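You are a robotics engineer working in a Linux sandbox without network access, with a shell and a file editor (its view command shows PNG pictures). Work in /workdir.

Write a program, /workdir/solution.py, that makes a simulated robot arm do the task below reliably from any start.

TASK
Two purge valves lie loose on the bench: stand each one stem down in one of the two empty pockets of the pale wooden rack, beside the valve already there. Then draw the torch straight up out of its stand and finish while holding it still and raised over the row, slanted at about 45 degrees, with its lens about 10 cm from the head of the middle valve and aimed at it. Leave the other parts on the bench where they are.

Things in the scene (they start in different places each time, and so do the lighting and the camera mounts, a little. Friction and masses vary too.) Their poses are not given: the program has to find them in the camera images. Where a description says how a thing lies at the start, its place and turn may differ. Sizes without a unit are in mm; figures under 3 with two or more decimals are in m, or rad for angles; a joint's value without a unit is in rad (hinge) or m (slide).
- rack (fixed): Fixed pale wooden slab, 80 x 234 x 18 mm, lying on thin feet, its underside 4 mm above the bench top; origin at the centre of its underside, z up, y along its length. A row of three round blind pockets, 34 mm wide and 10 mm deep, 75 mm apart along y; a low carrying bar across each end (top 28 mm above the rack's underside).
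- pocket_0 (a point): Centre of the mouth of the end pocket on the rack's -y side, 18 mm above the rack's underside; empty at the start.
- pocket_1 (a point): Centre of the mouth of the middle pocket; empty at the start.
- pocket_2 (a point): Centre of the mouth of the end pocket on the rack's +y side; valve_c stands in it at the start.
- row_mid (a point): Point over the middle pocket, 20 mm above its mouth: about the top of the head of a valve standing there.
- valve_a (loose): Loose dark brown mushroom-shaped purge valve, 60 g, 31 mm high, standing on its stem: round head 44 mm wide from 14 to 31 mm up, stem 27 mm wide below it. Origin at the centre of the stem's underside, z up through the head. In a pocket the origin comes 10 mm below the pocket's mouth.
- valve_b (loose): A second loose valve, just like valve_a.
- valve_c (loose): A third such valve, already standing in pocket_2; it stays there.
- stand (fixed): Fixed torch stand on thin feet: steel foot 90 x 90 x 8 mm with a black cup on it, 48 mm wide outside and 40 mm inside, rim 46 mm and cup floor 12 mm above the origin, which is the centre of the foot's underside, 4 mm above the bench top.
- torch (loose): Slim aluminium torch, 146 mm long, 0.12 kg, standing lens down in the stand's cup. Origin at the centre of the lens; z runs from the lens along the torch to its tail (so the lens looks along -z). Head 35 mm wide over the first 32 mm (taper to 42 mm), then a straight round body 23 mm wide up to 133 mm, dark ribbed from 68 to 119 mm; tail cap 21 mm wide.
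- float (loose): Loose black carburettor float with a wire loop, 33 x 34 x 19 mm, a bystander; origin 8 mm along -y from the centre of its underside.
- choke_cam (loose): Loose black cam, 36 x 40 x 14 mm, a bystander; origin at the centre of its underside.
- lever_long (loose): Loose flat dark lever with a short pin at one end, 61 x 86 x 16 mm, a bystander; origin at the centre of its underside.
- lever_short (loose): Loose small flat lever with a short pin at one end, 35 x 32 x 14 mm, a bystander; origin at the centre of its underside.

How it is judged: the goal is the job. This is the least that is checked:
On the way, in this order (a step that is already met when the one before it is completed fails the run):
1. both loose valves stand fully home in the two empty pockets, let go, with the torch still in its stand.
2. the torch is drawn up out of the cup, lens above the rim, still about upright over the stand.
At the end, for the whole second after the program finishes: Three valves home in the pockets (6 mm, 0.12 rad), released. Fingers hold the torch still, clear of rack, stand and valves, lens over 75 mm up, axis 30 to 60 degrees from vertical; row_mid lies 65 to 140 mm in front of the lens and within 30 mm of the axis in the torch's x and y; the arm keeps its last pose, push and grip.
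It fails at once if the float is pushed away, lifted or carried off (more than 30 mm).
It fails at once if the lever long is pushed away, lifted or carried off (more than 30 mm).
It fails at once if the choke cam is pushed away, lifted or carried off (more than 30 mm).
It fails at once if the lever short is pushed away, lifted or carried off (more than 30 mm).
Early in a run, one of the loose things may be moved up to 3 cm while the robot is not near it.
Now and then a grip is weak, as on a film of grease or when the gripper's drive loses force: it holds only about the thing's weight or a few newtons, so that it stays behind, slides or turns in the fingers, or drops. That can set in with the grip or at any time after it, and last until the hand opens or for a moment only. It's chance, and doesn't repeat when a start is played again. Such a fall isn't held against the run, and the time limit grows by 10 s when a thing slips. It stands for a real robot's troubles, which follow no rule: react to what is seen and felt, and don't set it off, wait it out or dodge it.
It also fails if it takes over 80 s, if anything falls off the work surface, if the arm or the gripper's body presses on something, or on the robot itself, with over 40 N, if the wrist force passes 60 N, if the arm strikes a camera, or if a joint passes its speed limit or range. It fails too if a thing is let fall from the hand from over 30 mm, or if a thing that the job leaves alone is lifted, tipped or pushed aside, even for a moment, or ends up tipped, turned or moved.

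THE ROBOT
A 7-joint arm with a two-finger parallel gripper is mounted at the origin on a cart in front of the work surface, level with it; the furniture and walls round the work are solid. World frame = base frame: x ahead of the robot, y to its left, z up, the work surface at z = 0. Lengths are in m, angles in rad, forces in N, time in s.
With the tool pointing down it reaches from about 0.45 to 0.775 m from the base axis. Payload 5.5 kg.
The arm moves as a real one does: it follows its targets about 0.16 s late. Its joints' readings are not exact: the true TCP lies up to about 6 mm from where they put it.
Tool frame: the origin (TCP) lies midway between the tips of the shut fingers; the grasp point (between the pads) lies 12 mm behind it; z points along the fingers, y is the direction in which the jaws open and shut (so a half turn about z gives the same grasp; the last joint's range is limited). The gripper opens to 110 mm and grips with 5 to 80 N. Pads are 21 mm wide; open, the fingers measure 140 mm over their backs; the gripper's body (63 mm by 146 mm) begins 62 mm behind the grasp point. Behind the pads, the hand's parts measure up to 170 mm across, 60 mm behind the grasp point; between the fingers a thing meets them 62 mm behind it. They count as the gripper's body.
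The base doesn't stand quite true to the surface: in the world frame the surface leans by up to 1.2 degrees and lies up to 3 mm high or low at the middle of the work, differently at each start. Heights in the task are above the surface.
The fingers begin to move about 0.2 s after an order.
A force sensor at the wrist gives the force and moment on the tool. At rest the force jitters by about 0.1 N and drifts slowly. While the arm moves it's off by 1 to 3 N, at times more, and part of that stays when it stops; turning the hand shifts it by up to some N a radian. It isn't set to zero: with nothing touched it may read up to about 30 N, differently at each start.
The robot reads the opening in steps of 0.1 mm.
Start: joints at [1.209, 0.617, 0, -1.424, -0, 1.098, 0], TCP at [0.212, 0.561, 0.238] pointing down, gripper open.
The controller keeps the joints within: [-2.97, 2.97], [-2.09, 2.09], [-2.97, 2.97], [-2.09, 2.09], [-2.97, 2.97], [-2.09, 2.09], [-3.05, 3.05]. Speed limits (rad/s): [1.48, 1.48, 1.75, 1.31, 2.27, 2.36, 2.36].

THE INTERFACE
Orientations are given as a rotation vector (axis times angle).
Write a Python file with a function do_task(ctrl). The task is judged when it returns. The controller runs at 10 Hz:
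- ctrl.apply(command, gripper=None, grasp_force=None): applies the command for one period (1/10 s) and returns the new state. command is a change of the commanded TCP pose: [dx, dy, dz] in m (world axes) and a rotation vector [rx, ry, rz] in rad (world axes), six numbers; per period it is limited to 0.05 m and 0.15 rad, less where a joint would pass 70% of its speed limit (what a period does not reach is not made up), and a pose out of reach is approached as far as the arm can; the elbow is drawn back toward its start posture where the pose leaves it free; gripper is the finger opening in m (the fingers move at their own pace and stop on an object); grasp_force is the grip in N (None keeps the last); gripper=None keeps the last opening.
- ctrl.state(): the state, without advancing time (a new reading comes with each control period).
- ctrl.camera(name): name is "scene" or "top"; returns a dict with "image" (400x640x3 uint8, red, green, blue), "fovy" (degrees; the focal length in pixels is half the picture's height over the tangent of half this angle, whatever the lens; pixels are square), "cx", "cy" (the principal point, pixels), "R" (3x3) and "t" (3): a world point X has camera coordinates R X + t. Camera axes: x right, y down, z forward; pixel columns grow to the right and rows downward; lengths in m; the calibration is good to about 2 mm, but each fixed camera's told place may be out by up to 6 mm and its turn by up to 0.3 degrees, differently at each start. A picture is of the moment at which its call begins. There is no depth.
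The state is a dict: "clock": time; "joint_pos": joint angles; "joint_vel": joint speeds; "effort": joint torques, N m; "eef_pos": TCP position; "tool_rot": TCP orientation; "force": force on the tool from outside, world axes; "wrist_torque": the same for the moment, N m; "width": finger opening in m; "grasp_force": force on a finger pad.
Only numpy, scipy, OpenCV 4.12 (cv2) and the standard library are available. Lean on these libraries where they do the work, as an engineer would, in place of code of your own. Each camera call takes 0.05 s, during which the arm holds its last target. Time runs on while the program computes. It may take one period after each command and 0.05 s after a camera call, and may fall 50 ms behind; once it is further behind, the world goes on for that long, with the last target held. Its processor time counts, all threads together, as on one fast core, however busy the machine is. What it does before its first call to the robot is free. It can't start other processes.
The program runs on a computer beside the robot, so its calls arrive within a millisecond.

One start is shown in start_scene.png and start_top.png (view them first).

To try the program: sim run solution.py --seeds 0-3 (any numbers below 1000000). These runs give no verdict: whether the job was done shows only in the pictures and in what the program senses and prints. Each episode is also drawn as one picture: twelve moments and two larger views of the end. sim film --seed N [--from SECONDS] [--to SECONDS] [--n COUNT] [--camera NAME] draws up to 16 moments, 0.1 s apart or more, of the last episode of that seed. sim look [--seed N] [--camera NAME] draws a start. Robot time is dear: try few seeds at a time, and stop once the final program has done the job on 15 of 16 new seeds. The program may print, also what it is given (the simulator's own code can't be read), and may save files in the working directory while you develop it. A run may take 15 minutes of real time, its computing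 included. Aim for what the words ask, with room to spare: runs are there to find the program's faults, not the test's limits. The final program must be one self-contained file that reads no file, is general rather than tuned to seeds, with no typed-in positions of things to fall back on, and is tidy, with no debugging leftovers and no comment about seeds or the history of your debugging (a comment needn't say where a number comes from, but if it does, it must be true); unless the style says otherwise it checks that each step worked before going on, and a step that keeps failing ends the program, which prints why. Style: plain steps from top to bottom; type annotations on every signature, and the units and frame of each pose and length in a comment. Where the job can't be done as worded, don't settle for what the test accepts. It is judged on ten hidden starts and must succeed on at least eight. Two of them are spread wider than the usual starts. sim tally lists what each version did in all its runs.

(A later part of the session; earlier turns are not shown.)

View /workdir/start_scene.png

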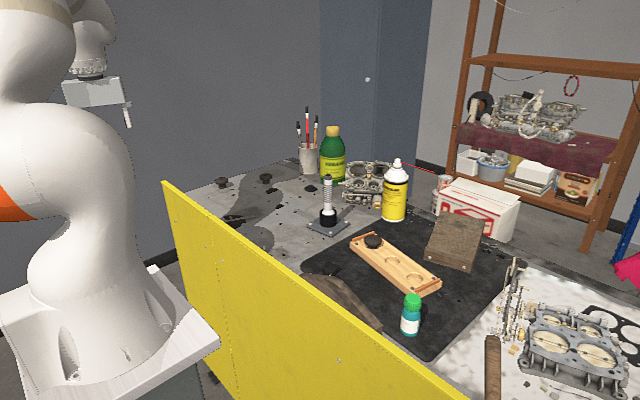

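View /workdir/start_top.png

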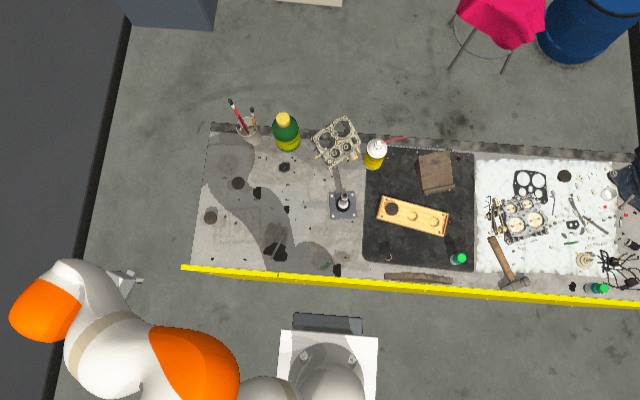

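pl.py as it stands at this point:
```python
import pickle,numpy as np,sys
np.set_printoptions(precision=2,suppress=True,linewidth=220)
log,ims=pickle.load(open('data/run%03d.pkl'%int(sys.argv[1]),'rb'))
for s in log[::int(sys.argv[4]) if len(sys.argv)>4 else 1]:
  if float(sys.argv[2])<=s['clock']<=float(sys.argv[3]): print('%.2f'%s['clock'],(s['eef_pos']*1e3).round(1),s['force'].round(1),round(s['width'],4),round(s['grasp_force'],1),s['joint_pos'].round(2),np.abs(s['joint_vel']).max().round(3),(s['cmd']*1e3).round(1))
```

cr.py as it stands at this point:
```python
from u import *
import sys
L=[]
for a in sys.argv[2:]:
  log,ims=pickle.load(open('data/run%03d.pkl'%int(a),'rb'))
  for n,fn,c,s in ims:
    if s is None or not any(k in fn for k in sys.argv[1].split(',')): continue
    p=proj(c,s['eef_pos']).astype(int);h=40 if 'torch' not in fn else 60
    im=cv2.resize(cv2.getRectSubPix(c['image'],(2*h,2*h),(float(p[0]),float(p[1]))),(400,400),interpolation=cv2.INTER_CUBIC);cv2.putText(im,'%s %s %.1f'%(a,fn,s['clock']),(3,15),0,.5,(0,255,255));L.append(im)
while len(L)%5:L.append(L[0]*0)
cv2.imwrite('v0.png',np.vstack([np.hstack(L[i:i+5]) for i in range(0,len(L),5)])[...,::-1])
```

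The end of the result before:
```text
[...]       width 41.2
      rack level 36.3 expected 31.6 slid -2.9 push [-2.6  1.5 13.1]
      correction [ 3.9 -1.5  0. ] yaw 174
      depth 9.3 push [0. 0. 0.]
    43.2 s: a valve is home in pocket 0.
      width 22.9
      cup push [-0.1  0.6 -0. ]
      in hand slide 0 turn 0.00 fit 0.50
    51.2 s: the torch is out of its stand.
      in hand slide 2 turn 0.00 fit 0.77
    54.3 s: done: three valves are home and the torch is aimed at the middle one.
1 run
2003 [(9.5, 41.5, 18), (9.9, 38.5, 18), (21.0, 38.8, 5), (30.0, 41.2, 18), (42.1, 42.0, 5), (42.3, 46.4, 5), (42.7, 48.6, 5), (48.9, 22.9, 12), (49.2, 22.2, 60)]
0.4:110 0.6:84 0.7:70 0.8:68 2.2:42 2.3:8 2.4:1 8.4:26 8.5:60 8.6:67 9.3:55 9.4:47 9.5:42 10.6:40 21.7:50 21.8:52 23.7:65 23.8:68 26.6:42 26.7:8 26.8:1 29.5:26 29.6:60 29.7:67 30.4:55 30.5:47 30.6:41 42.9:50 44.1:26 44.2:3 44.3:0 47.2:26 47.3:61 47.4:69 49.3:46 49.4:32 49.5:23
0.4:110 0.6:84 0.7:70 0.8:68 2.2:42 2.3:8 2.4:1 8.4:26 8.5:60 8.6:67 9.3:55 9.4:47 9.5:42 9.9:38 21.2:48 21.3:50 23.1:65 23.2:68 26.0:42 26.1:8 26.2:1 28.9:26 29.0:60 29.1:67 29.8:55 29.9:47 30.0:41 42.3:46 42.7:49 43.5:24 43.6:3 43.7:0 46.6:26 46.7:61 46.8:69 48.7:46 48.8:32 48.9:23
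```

```bash
cd /workdir && python3 pl.py 2003 9.0 11.4 | cut -c1-75; cp /tmp/old2003.pkl data/run9999.pkl; python3 pl.py 9999 9.4 11.2 | cut -c1-75; python3 cr.py stem_on_rack,valve_is_home 2003 9999; rm data/run9999.pkl; sim film --seed 2003 --from 9.2 --to 10.7 --n 6 --camera scene
```

View /workdir/v0.png

```text
9.04 [470.8 413.1   8.2] [-2.9 -1.5  6.7] 0.068 0.0 [ 0.72  1.   -0.   -1.3
9.14 [470.8 413.1   8.1] [-2.8 -1.4  6.4] 0.068 0.0 [ 0.72  1.01 -0.   -1.3
9.24 [470.8 413.1   8. ] [-2.9 -1.1  6.5] 0.068 0.0 [ 0.72  1.01 -0.   -1.3
9.34 [470.8 413.2   8. ] [-2.9 -1.2  6.4] 0.0548 0.0 [ 0.72  1.01 -0.   -1.
9.44 [470.8 413.1   8. ] [-2.8 -1.2  6.6] 0.0471 0.1 [ 0.72  1.01 -0.   -1.
9.54 [470.8 413.2   8. ] [-2.8 -1.3  6.7] 0.0415 18.0 [ 0.72  1.01 -0.   -1
9.64 [470.8 413.1   8. ] [-3.1 -1.1  6.9] 0.0415 18.0 [ 0.72  1.01 -0.   -1
9.74 [470.8 413.1   8.4] [-2.4 -1.5  5.1] 0.0415 18.0 [ 0.72  1.   -0.   -1
9.84 [470.7 413.   12.6] [-2.5 -1.2  4.2] 0.0415 18.0 [ 0.72  1.   -0.   -1
9.94 [470.7 413.   24.1] [-1.5 -0.1  3.7] 0.0385 18.1 [ 0.72  0.98 -0.   -1
10.04 [470.8 413.2  43.3] [-2.3 -0.4  5. ] 0.0381 18.0 [ 0.72  0.94 -0.   -
10.14 [471.  413.3  68.4] [-3.  -1.1  4.5] 0.0381 18.0 [ 0.72  0.9  -0.   -
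10.24 [471.2 413.5  97.3] [-3.5 -1.9  5.6] 0.0381 18.0 [ 0.72  0.86 -0.   -
10.34 [471.3 413.6 127.3] [-3.6 -2.2  6.3] 0.0381 18.0 [ 0.72  0.81 -0.   -
10.44 [471.3 413.6 156.1] [-1.9 -1.9  7. ] 0.0381 18.0 [ 0.72  0.77 -0.   -
10.54 [471.3 413.5 181.2] [-2.2 -1.5  6.7] 0.0381 18.0 [ 0.72  0.74 -0.   -
10.64 [471.2 413.4 200. ] [-2.  -0.6  7.4] 0.0381 18.0 [ 0.72  0.72 -0.   -
10.74 [471.1 413.2 210.6] [-2.8 -1.6  8.6] 0.0381 18.0 [ 0.72  0.7  -0.   -
10.84 [471.1 411.4 214.5] [-3.1 -0.6  6.7] 0.0381 18.0 [ 0.72  0.7  -0.   -
10.94 [471.7 406.2 215.5] [-3.3 -0.3  6.1] 0.0381 18.0 [ 0.71  0.69 -0.   -
11.04 [472.9 397.2 215.8] [-3.5 -0.1  6.2] 0.0381 18.0 [ 0.7   0.68 -0.01 -
11.14 [474.6 384.3 215.9] [-2.6 -0.8  5.1] 0.0381 18.0 [ 0.69  0.67 -0.01 -
11.24 [476.7 367.8 216. ] [-1.1 -0.6  5. ] 0.0381 18.0 [ 0.67  0.65 -0.01 -
11.34 [479.4 348.1 216. ] [-1.8 -0.1  5.9] 0.0381 18.0 [ 0.64  0.63 -0.02 -
9.44 [470.8 413.1   8. ] [-2.8 -1.2  6.6] 0.0471 0.1 [ 0.72  1.01 -0.   -1.
9.54 [470.8 413.1   8. ] [-2.8 -1.3  6.7] 0.0415 18.0 [ 0.72  1.01 -0.   -1
9.64 [470.8 413.1   8. ] [-3.1 -1.1  6.9] 0.0415 18.0 [ 0.72  1.01 -0.   -1
9.74 [470.8 413.1   8.4] [-2.4 -1.5  5.1] 0.0415 18.0 [ 0.72  1.   -0.   -1
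9.84 [470.7 413.   12.6] [-2.5 -1.2  4.2] 0.0415 18.0 [ 0.72  1.   -0.   -1
9.94 [470.7 413.   24.1] [-1.5 -0.1  3.7] 0.0415 18.0 [ 0.72  0.98 -0.   -1
10.04 [470.8 413.2  43.3] [-2.3 -0.4  5. ] 0.0415 18.0 [ 0.72  0.94 -0.   -
10.14 [471.  413.3  68.4] [-3.  -1.   4.5] 0.0415 18.0 [ 0.72  0.9  -0.   -
10.24 [471.2 413.5  97.3] [-3.5 -1.9  5.6] 0.0415 18.0 [ 0.72  0.86 -0.   -
10.34 [471.3 413.6 127.3] [-3.6 -2.2  6.3] 0.0415 18.0 [ 0.72  0.81 -0.   -
10.44 [471.3 413.6 156.1] [-2.  -1.9  7. ] 0.0415 18.0 [ 0.72  0.77 -0.   -
10.54 [471.3 413.5 181.2] [-2.2 -1.5  6.7] 0.0415 18.0 [ 0.72  0.74 -0.   -
10.64 [471.2 413.4 200. ] [-2.  -0.5  7.4] 0.0398 18.0 [ 0.72  0.72 -0.   -
10.74 [471.1 413.2 210.6] [-2.8 -1.6  8.6] 0.0398 18.0 [ 0.72  0.7  -0.   -
10.84 [471.1 411.3 214.5] [-3.1 -0.6  6.8] 0.0398 18.0 [ 0.72  0.7  -0.   -
10.94 [471.7 406.2 215.5] [-3.3 -0.3  6. ] 0.0398 18.0 [ 0.71  0.69 -0.   -
11.04 [472.9 397.2 215.8] [-3.4 -0.1  6.2] 0.0398 18.0 [ 0.7   0.68 -0.01 -
11.14 [474.6 384.3 215.9] [-2.6 -0.8  5.1] 0.0398 18.0 [ 0.69  0.67 -0.01 -
picture: /workdir/pics/part_7_2003.png
```

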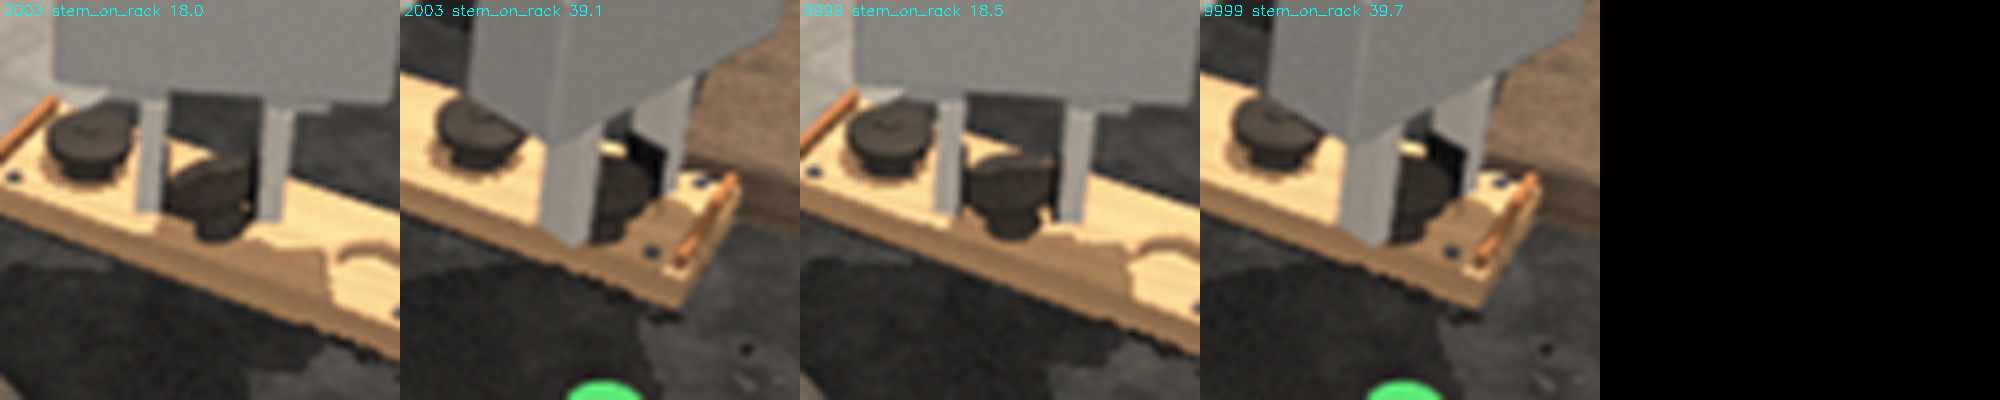

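```bash
cd /workdir && grep -v '#D$' src.py > solution.py && awk 'length>120' solution.py; grep -n -i 'seed\|#D' solution.py; python3 -m py_compile solution.py && md5sum solution.py && sim run solution.py --seeds 3000-3007
```

```text
7169d3021dab4cd48afe9ab724d3ef22  solution.py
seed 3000: ran (51.62 s, 0.12 s of it while the program computed)
  peaks (forces smoothed over 0.04 s; joint_speed as a share of its limit): {'wrist_N': 22.21, 'joint_speed': 0.55}
  printed:
    22.3 s: a valve is home in pocket 1.
    40.6 s: a valve is home in pocket 0.
    47.9 s: the torch is out of its stand.
    50.3 s: done: three valves are home and the torch is aimed at the middle one.
seed 3001: ran (62.58 s, 1.02 s of it while the program computed)
  peaks (forces smoothed over 0.04 s; joint_speed as a share of its limit): {'wrist_N': 19.09, 'joint_speed': 0.64}
  printed:
    1.9 s: pocket 1: the valve is no longer where it was seen.
    26.7 s: a valve is home in pocket 1.
    50.3 s: a valve is home in pocket 0.
    58.3 s: the torch is out of its stand.
    61.2 s: done: three valves are home and the torch is aimed at the middle one.
seed 3002: ran (50.95 s, 0.35 s of it while the program computed)
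  peaks (forces smoothed over 0.04 s; joint_speed as a share of its limit): {'wrist_N': 23.77, 'joint_speed': 0.62}
  printed:
    20.9 s: a valve is home in pocket 1.
    39.8 s: a valve is home in pocket 0.
    47.3 s: the torch is out of its stand.
    49.6 s: done: three valves are home and the torch is aimed at the middle one.
seed 3003: ran (46.61 s, 0.41 s of it while the program computed)
  peaks (forces smoothed over 0.04 s; joint_speed as a share of its limit): {'wrist_N': 17.34, 'joint_speed': 0.59}
  printed:
    19.9 s: a valve is home in pocket 1.
    35.8 s: a valve is home in pocket 0.
    42.5 s: the torch is out of its stand.
    45.3 s: done: three valves are home and the torch is aimed at the middle one.
seed 3004: ran (48.76 s, 0.26 s of it while the program computed)
  peaks (forces smoothed over 0.04 s; joint_speed as a share of its limit): {'wrist_N': 18.36, 'joint_speed': 0.58}
  printed:
    18.7 s: a valve is home in pocket 1.
    34.4 s: a valve is home in pocket 0.
    42.3 s: the torch is out of its stand.
    46.2 s: the torch has shifted in the fingers, so the aim is corrected.
    47.4 s: done: three valves are home and the torch is aimed at the middle one.
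seed 3005: ran (51.68 s, 0.18 s of it while the program computed)
  peaks (forces smoothed over 0.04 s; joint_speed as a share of its limit): {'wrist_N': 15.21, 'joint_speed': 0.57}
  printed:
    21.7 s: a valve is home in pocket 1.
    40.1 s: a valve is home in pocket 0.
    48.0 s: the torch is out of its stand.
    50.3 s: done: three valves are home and the torch is aimed at the middle one.
seed 3006: ran (51.71 s, 0.31 s of it while the program computed)
  peaks (forces smoothed over 0.04 s; joint_speed as a share of its limit): {'wrist_N': 22.36, 'joint_speed': 0.57}
  printed:
    21.8 s: a valve is home in pocket 1.
    40.3 s: a valve is home in pocket 0.
    47.9 s: the torch is out of its stand.
    50.4 s: done: three valves are home and the torch is aimed at the middle one.
seed 3007: ran (52.31 s, 0.21 s of it while the program computed)
  peaks (forces smoothed over 0.04 s; joint_speed as a share of its limit): {'wrist_N': 15.16, 'joint_speed': 0.57}
  printed:
    20.9 s: a valve is home in pocket 1.
    41.2 s: a valve is home in pocket 0.
    48.7 s: the torch is out of its stand.
    51.0 s: done: three valves are home and the torch is aimed at the middle one.
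seed 3000 drawn, picture: /workdir/pics/film_74_3000.png
seed 3001 drawn, picture: /workdir/pics/film_74_3001.png
seed 3002 drawn, picture: /workdir/pics/film_74_3002.png
seed 3003 drawn, picture: /workdir/pics/film_74_3003.png
seed 3004 drawn, picture: /workdir/pics/film_74_3004.png
seed 3005 drawn, picture: /workdir/pics/film_74_3005.png
seed 3006 drawn, picture: /workdir/pics/film_74_3006.png
seed 3007 drawn, picture: /workdir/pics/film_74_3007.png
8 run
```

View /workdir/pics/film_74_3004.png

```bash
cd /workdir && sim run solution.py --seeds 3008-3015 | grep -v 'printed:'
```

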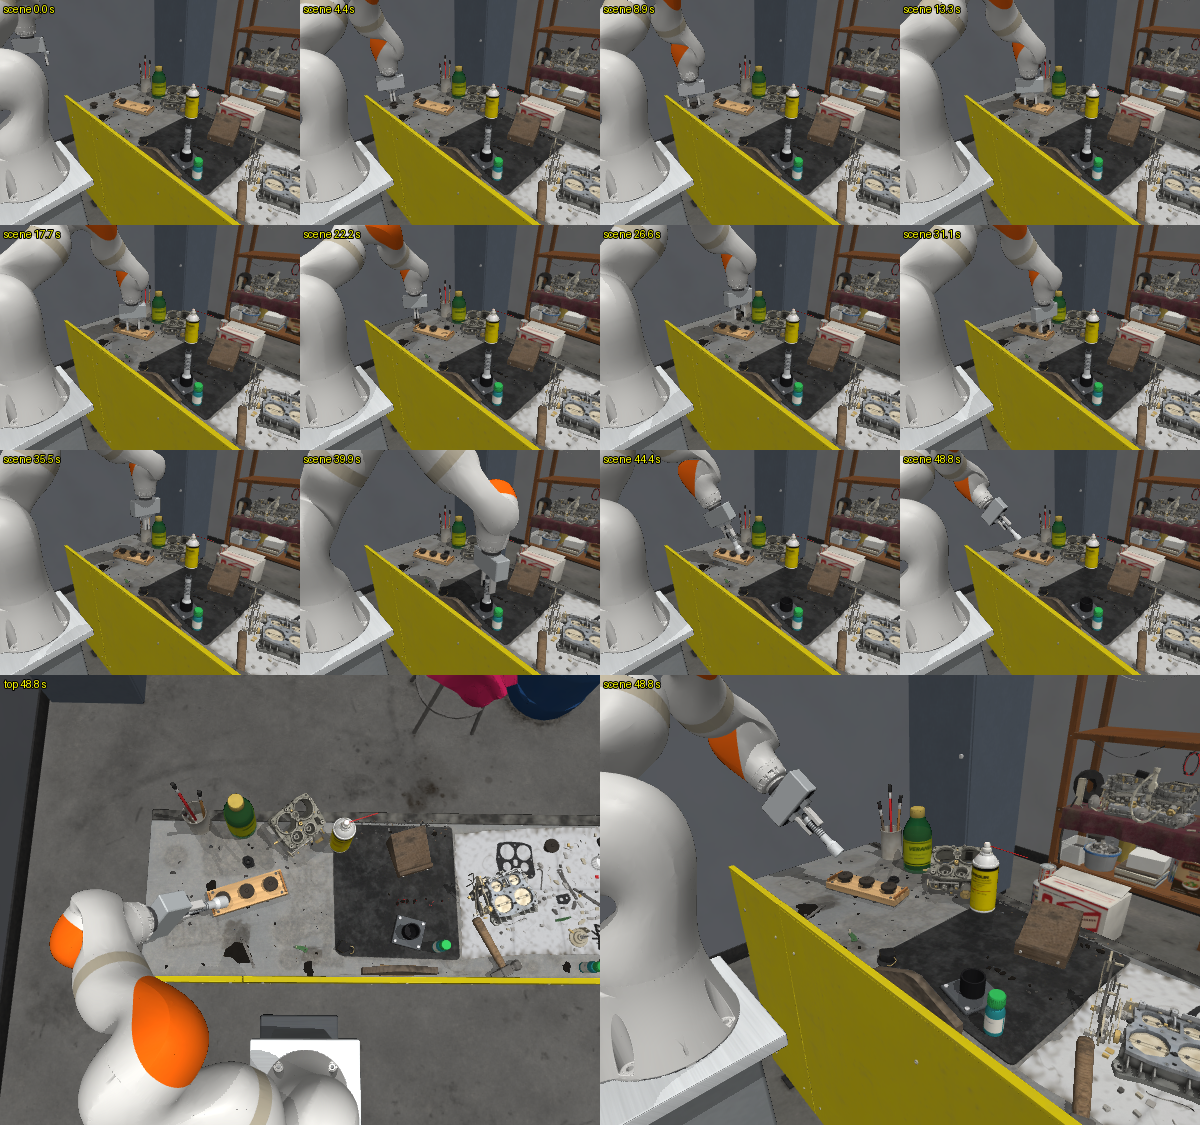

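```text
seed 3008: ran (47.31 s, 0.41 s of it while the program computed)
  peaks (forces smoothed over 0.04 s; joint_speed as a share of its limit): {'wrist_N': 16.77, 'joint_speed': 0.58}
    19.7 s: a valve is home in pocket 1.
    35.9 s: a valve is home in pocket 0.
    42.8 s: the torch is out of its stand.
    46.0 s: done: three valves are home and the torch is aimed at the middle one.
seed 3009: ran (48.96 s, 0.36 s of it while the program computed)
  peaks (forces smoothed over 0.04 s; joint_speed as a share of its limit): {'wrist_N': 14.22, 'joint_speed': 0.58}
    20.0 s: a valve is home in pocket 1.
    36.7 s: a valve is home in pocket 0.
    44.4 s: the torch is out of its stand.
    47.6 s: done: three valves are home and the torch is aimed at the middle one.
seed 3010: ran (53.58 s, 0.28 s of it while the program computed)
  peaks (forces smoothed over 0.04 s; joint_speed as a share of its limit): {'wrist_N': 19.15, 'joint_speed': 0.57}
    22.3 s: a valve is home in pocket 1.
    41.7 s: a valve is home in pocket 0.
    49.4 s: the torch is out of its stand.
    52.2 s: done: three valves are home and the torch is aimed at the middle one.
seed 3011: ran (47.12 s, 0.42 s of it while the program computed)
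  peaks (forces smoothed over 0.04 s; joint_speed as a share of its limit): {'wrist_N': 23.6, 'joint_speed': 0.57}
    19.0 s: a valve is home in pocket 1.
    35.2 s: a valve is home in pocket 0.
    42.8 s: the torch is out of its stand.
    45.8 s: done: three valves are home and the torch is aimed at the middle one.
seed 3012: ran (51.4 s, 0.3 s of it while the program computed)
  peaks (forces smoothed over 0.04 s; joint_speed as a share of its limit): {'wrist_N': 19.6, 'joint_speed': 0.57}
    20.7 s: a valve is home in pocket 1.
    40.1 s: a valve is home in pocket 0.
    47.6 s: the torch is out of its stand.
    50.0 s: done: three valves are home and the torch is aimed at the middle one.
seed 3013: ran (58.76 s, 0.41 s of it while the program computed)
  peaks (forces smoothed over 0.04 s; joint_speed as a share of its limit): {'wrist_N': 18.92, 'joint_speed': 0.57}
    22.0 s: a valve is home in pocket 1.
    42.3 s: a valve is home in pocket 0.
    48.6 s: torch: it slipped out of the fingers.
    55.0 s: the torch is out of its stand.
    57.4 s: done: three valves are home and the torch is aimed at the middle one.
seed 3014: ran (52.94 s, 0.34 s of it while the program computed)
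  peaks (forces smoothed over 0.04 s; joint_speed as a share of its limit): {'wrist_N': 23.63, 'joint_speed': 0.57}
    21.1 s: a valve is home in pocket 1.
    41.7 s: a valve is home in pocket 0.
    49.3 s: the torch is out of its stand.
    51.6 s: done: three valves are home and the torch is aimed at the middle one.
seed 3015: ran (53.98 s, 0.38 s of it while the program computed)
  peaks (forces smoothed over 0.04 s; joint_speed as a share of its limit): {'wrist_N': 19.52, 'joint_speed': 0.56}
    21.7 s: a valve is home in pocket 1.
    42.4 s: a valve is home in pocket 0.
    50.0 s: the torch is out of its stand.
    52.6 s: done: three valves are home and the torch is aimed at the middle one.
seed 3008 drawn, picture: /workdir/pics/film_82_3008.png
seed 3009 drawn, picture: /workdir/pics/film_82_3009.png
seed 3010 drawn, picture: /workdir/pics/film_82_3010.png
seed 3011 drawn, picture: /workdir/pics/film_82_3011.png
seed 3012 drawn, picture: /workdir/pics/film_82_3012.png
seed 3013 drawn, picture: /workdir/pics/film_82_3013.png
seed 3014 drawn, picture: /workdir/pics/film_82_3014.png
seed 3015 drawn, picture: /workdir/pics/film_82_3015.png
8 run
```

```bash
cd /workdir && python3 - <<'E'
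import cv2,glob,numpy as np
F=sorted(glob.glob('pics/film_74_30*.png'))+sorted(glob.glob('pics/film_82_30*.png'))
for k in (0,1):
    L=[]
    for f in F[8*k:8*k+8]:
        im=cv2.imread(f);a=np.hstack([im[775:1005,90:490],im[775:1005,720:1120]]);a=cv2.resize(a,None,fx=1.25,fy=1.25,interpolation=cv2.INTER_CUBIC);cv2.putText(a,f[-8:-4],(3,18),0,.6,(0,255,255),2);L.append(a)
    cv2.imwrite(f'v{k}.png',np.vstack([np.hstack(L[i:i+2]) for i in range(0,8,2)]))
E
sim film --seed 3013 --from 47.2 --to 49.4 --n 12 --camera scene; sim tally | tail -40; md5sum solution.py
```

View /workdir/v0.png

View /workdir/v1.png

```text
picture: /workdir/pics/part_8_3013.png
versions 1-7: 36 runs
version 8, dev.py: 2 runs, on seeds 1,8; peak wrist force 28 N, highest fall 15 mm, largest shift of a thing to be left alone 0 mm
version 9, dev.py: 2 runs, on seeds 6-7; peak wrist force 38 N, highest fall 0 mm, largest shift of a thing to be left alone 0 mm
version 10, dev.py: 1 runs, on seeds 1; peak wrist force 24 N, highest fall 0 mm, largest shift of a thing to be left alone 0 mm
version 11, dev.py: 1 runs, on seeds 5; peak wrist force 28 N, highest fall 0 mm, largest shift of a thing to be left alone 0 mm
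version 12, dev.py: 1 runs, on seeds 6; peak wrist force 52 N, highest fall 0 mm, largest shift of a thing to be left alone 0 mm
version 13, dev.py: 8 runs, on seeds 100-107; peak wrist force 66 N, highest fall 0 mm, largest shift of a thing to be left alone 0 mm
version 14, dev.py: 4 runs, on seeds 100,103-104,107; peak wrist force 29 N, highest fall 0 mm, largest shift of a thing to be left alone 0 mm
version 15, dev.py: 1 runs, on seeds 108; peak wrist force 21 N, highest fall 7 mm, largest shift of a thing to be left alone 0 mm
version 16, solution.py: 8 runs, on seeds 2000-2007; peak wrist force 42 N, highest fall 0 mm, largest shift of a thing to be left alone 0 mm
version 17, dev.py: 1 runs, on seeds 2003; peak wrist force 42 N, highest fall 0 mm, largest shift of a thing to be left alone 0 mm
version 18, dev.py: 1 runs, on seeds 2003; peak wrist force 16 N, highest fall 0 mm, largest shift of a thing to be left alone 0 mm
version 19, solution.py as it stands: 16 runs, on seeds 3000-3015; peak wrist force 24 N, highest fall 0 mm, largest shift of a thing to be left alone 0 mm
7169d3021dab4cd48afe9ab724d3ef22  solution.py
```

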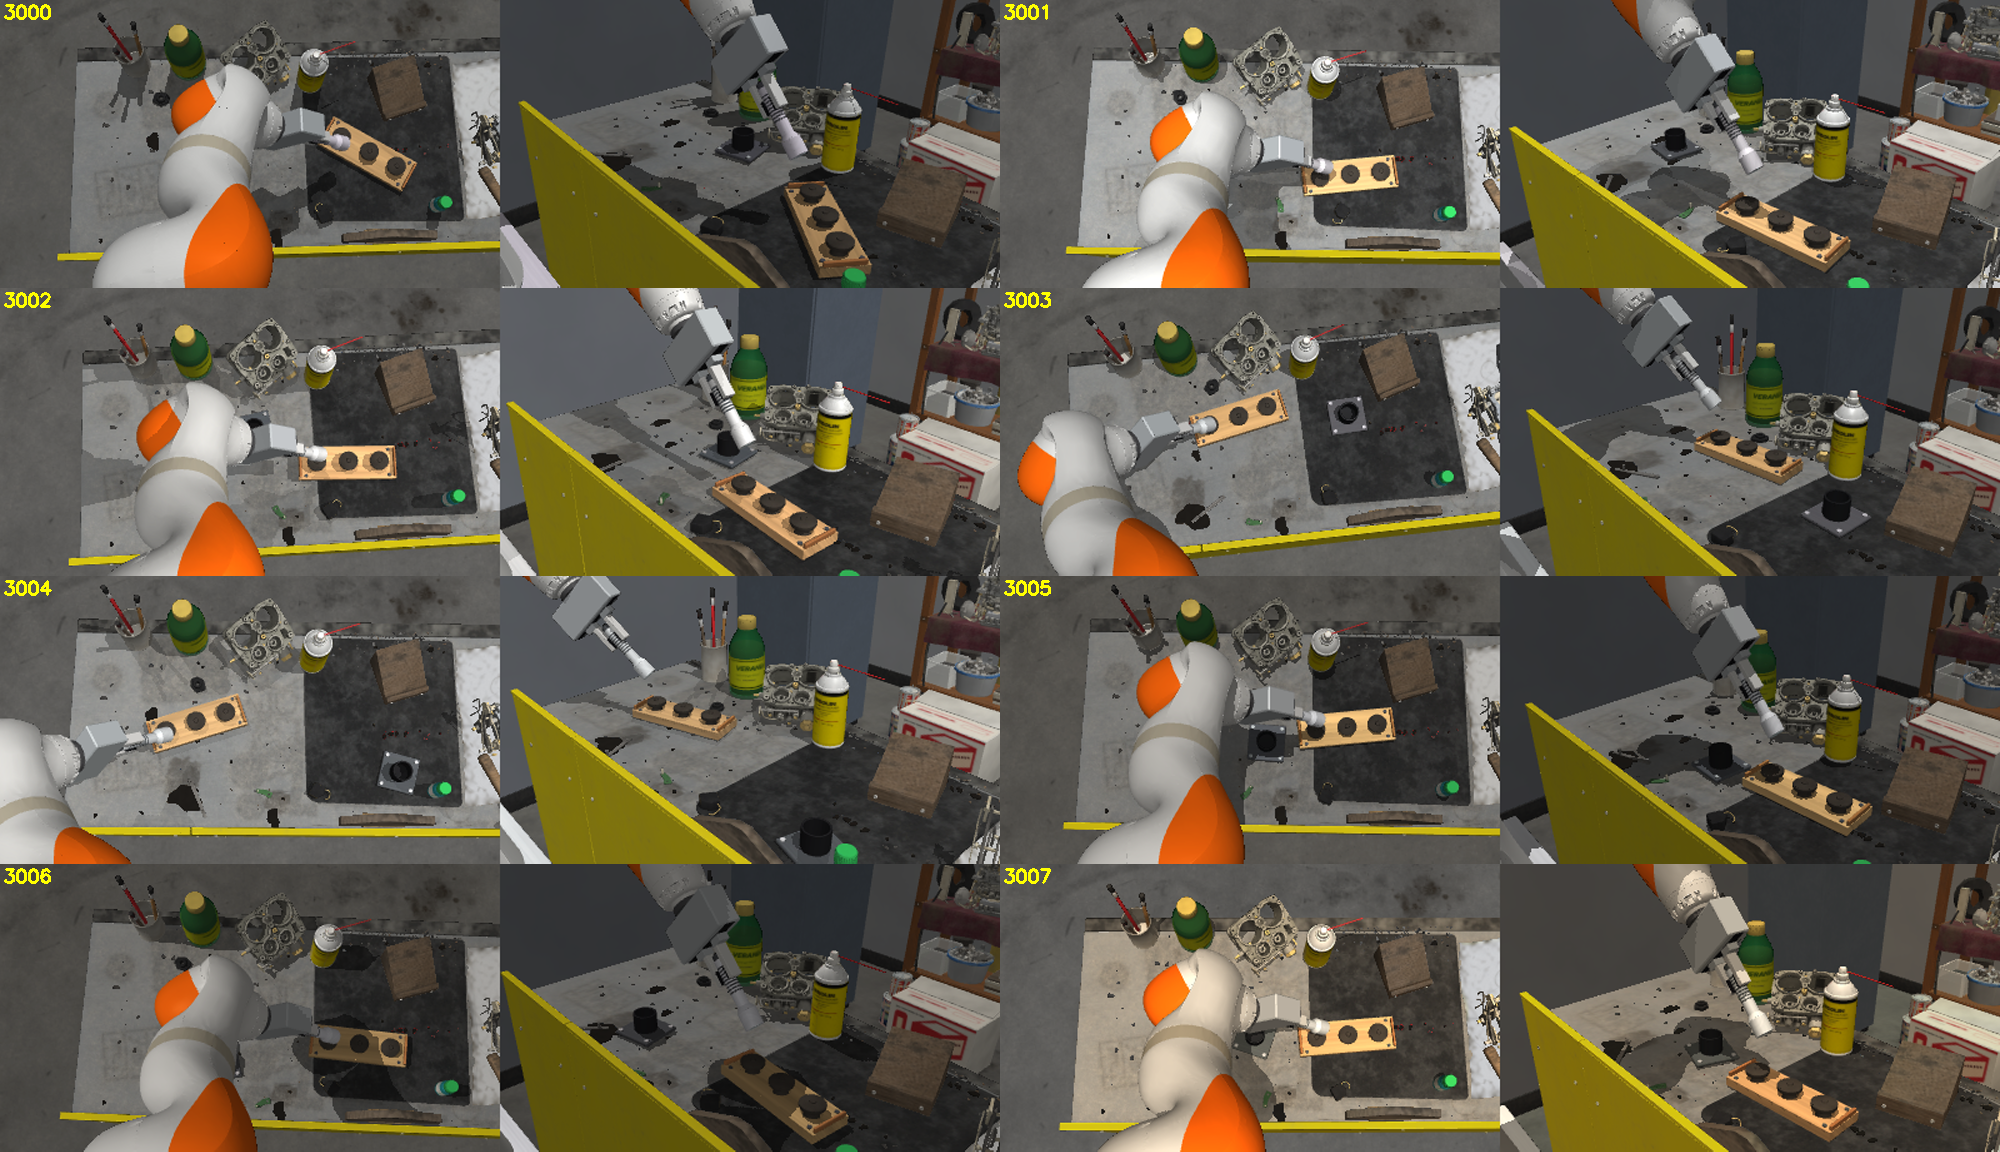

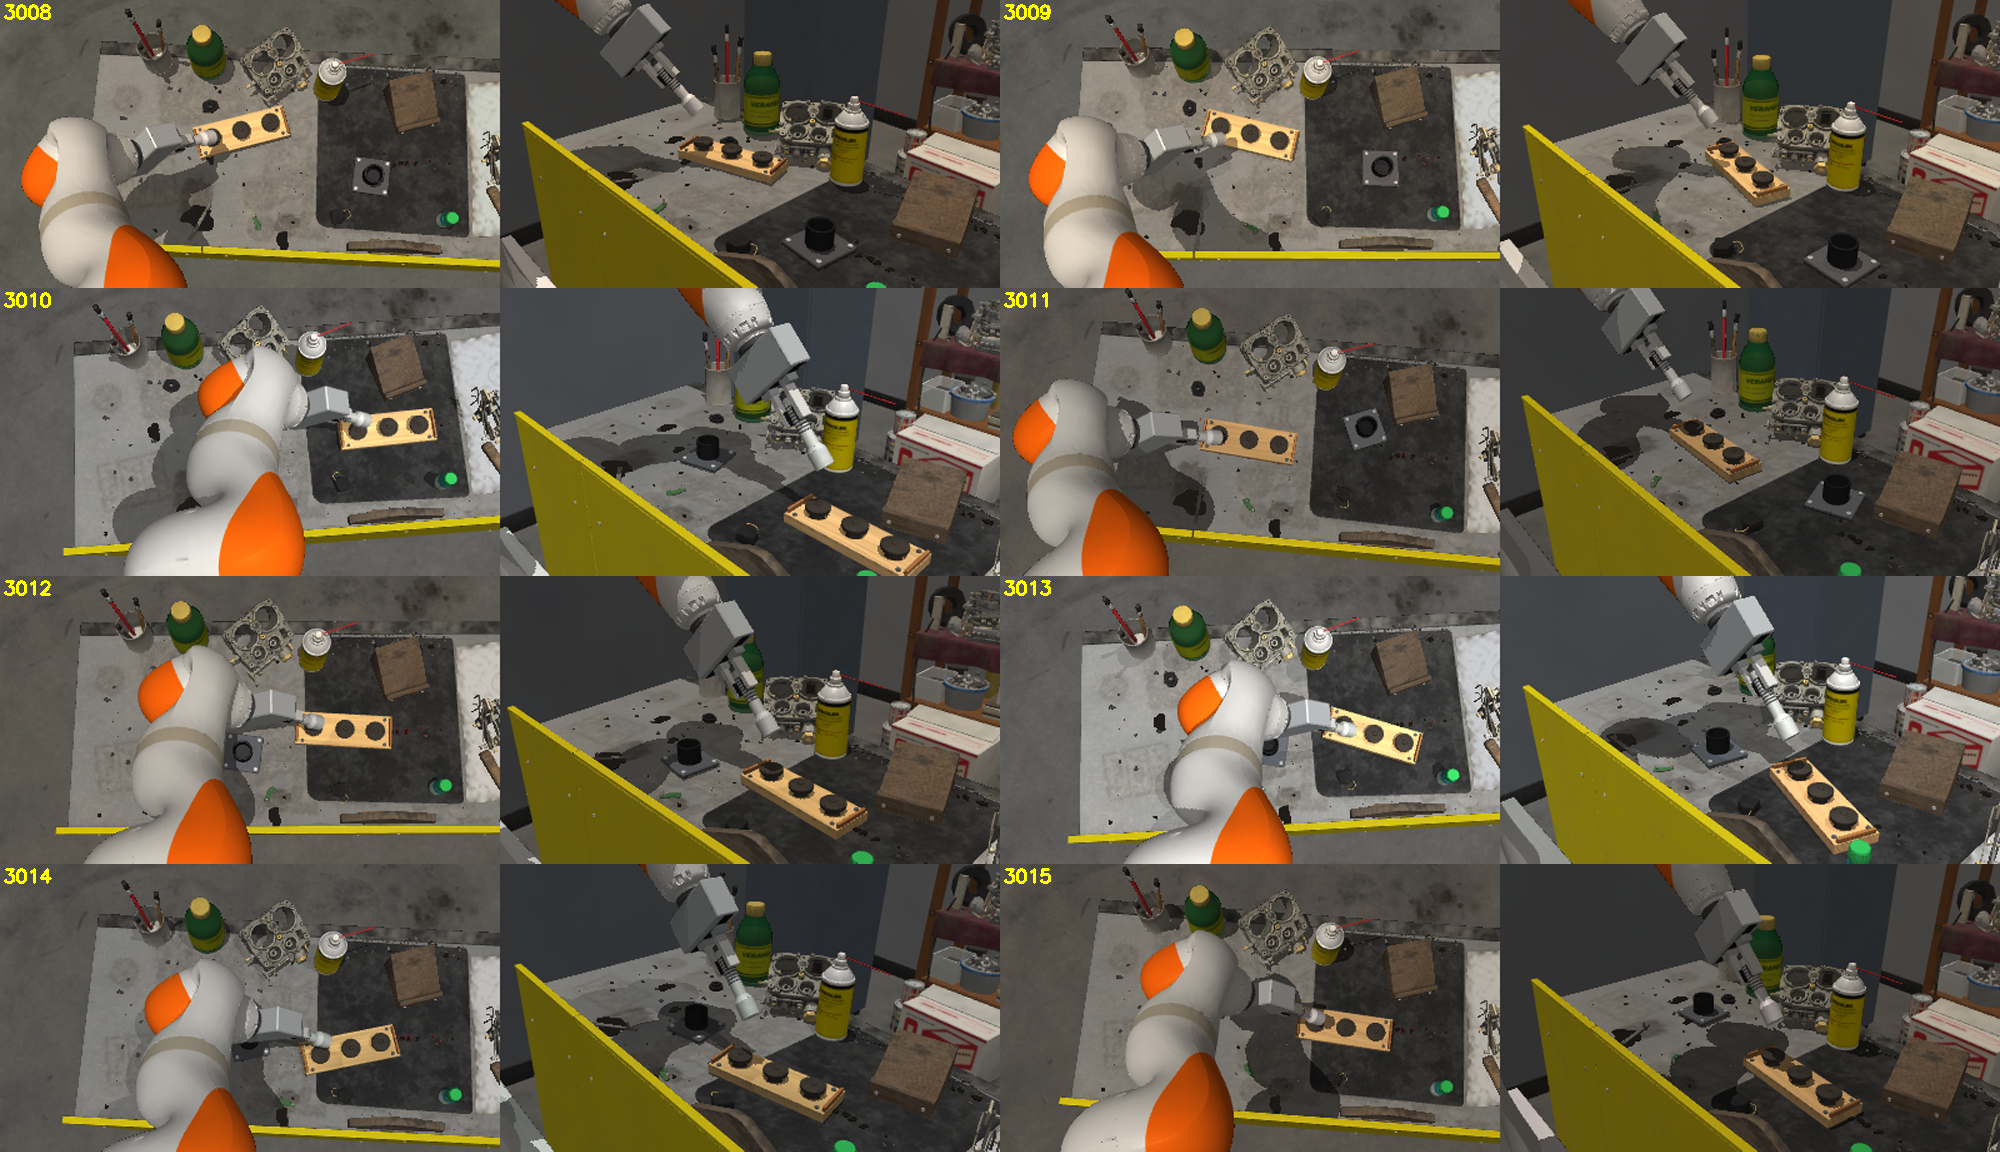

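View /workdir/pics/part_8_3013.png

```bash
cd /workdir && sim tally --help 2>&1 | head; grep -n 'print(\|open(.*["'"'"']\|^import\|^from' solution.py; wc -l solution.py
```

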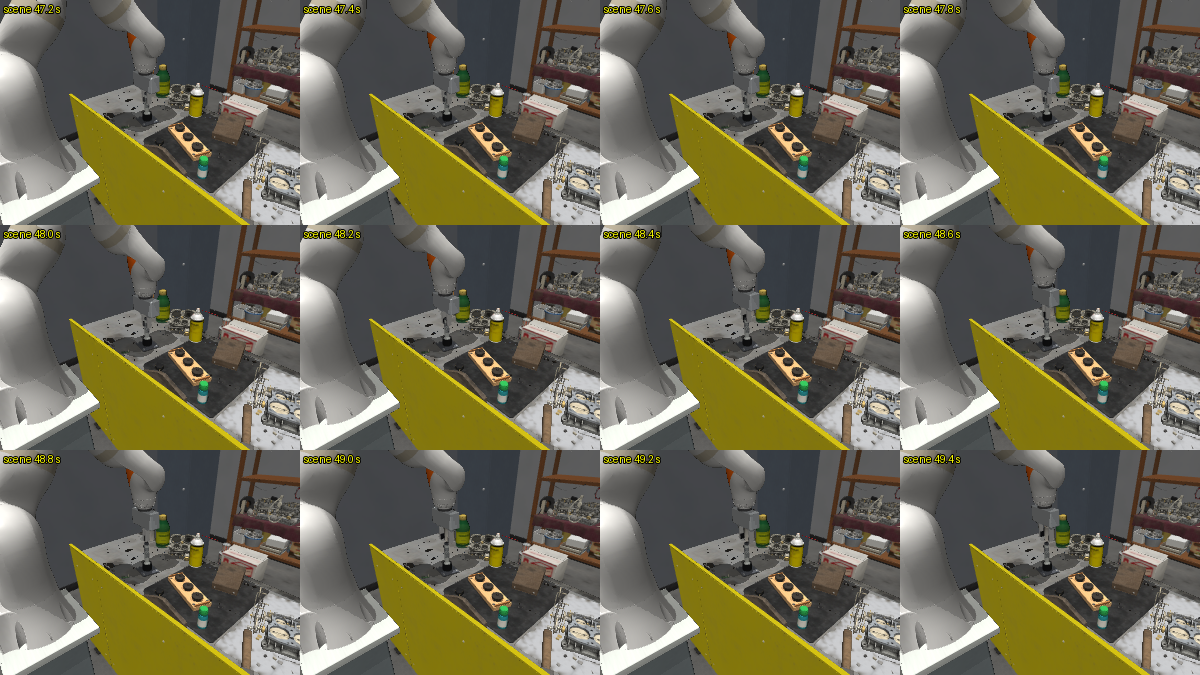

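```text
usage: sim tally [-h] [program]

positional arguments:
  program

options:
  -h, --help  show this help message and exit
7:from __future__ import annotations
9:from dataclasses import dataclass
10:from typing import Any, Callable, Sequence
12:import cv2
13:import numpy as np
14:from scipy.spatial.transform import Rotation
595:        print(f"{self.state['clock']:.1f} s: {message}.")
750:    arm.open(max(arm.state["width"], RELEASE_OPENING))
1227 solution.py
```

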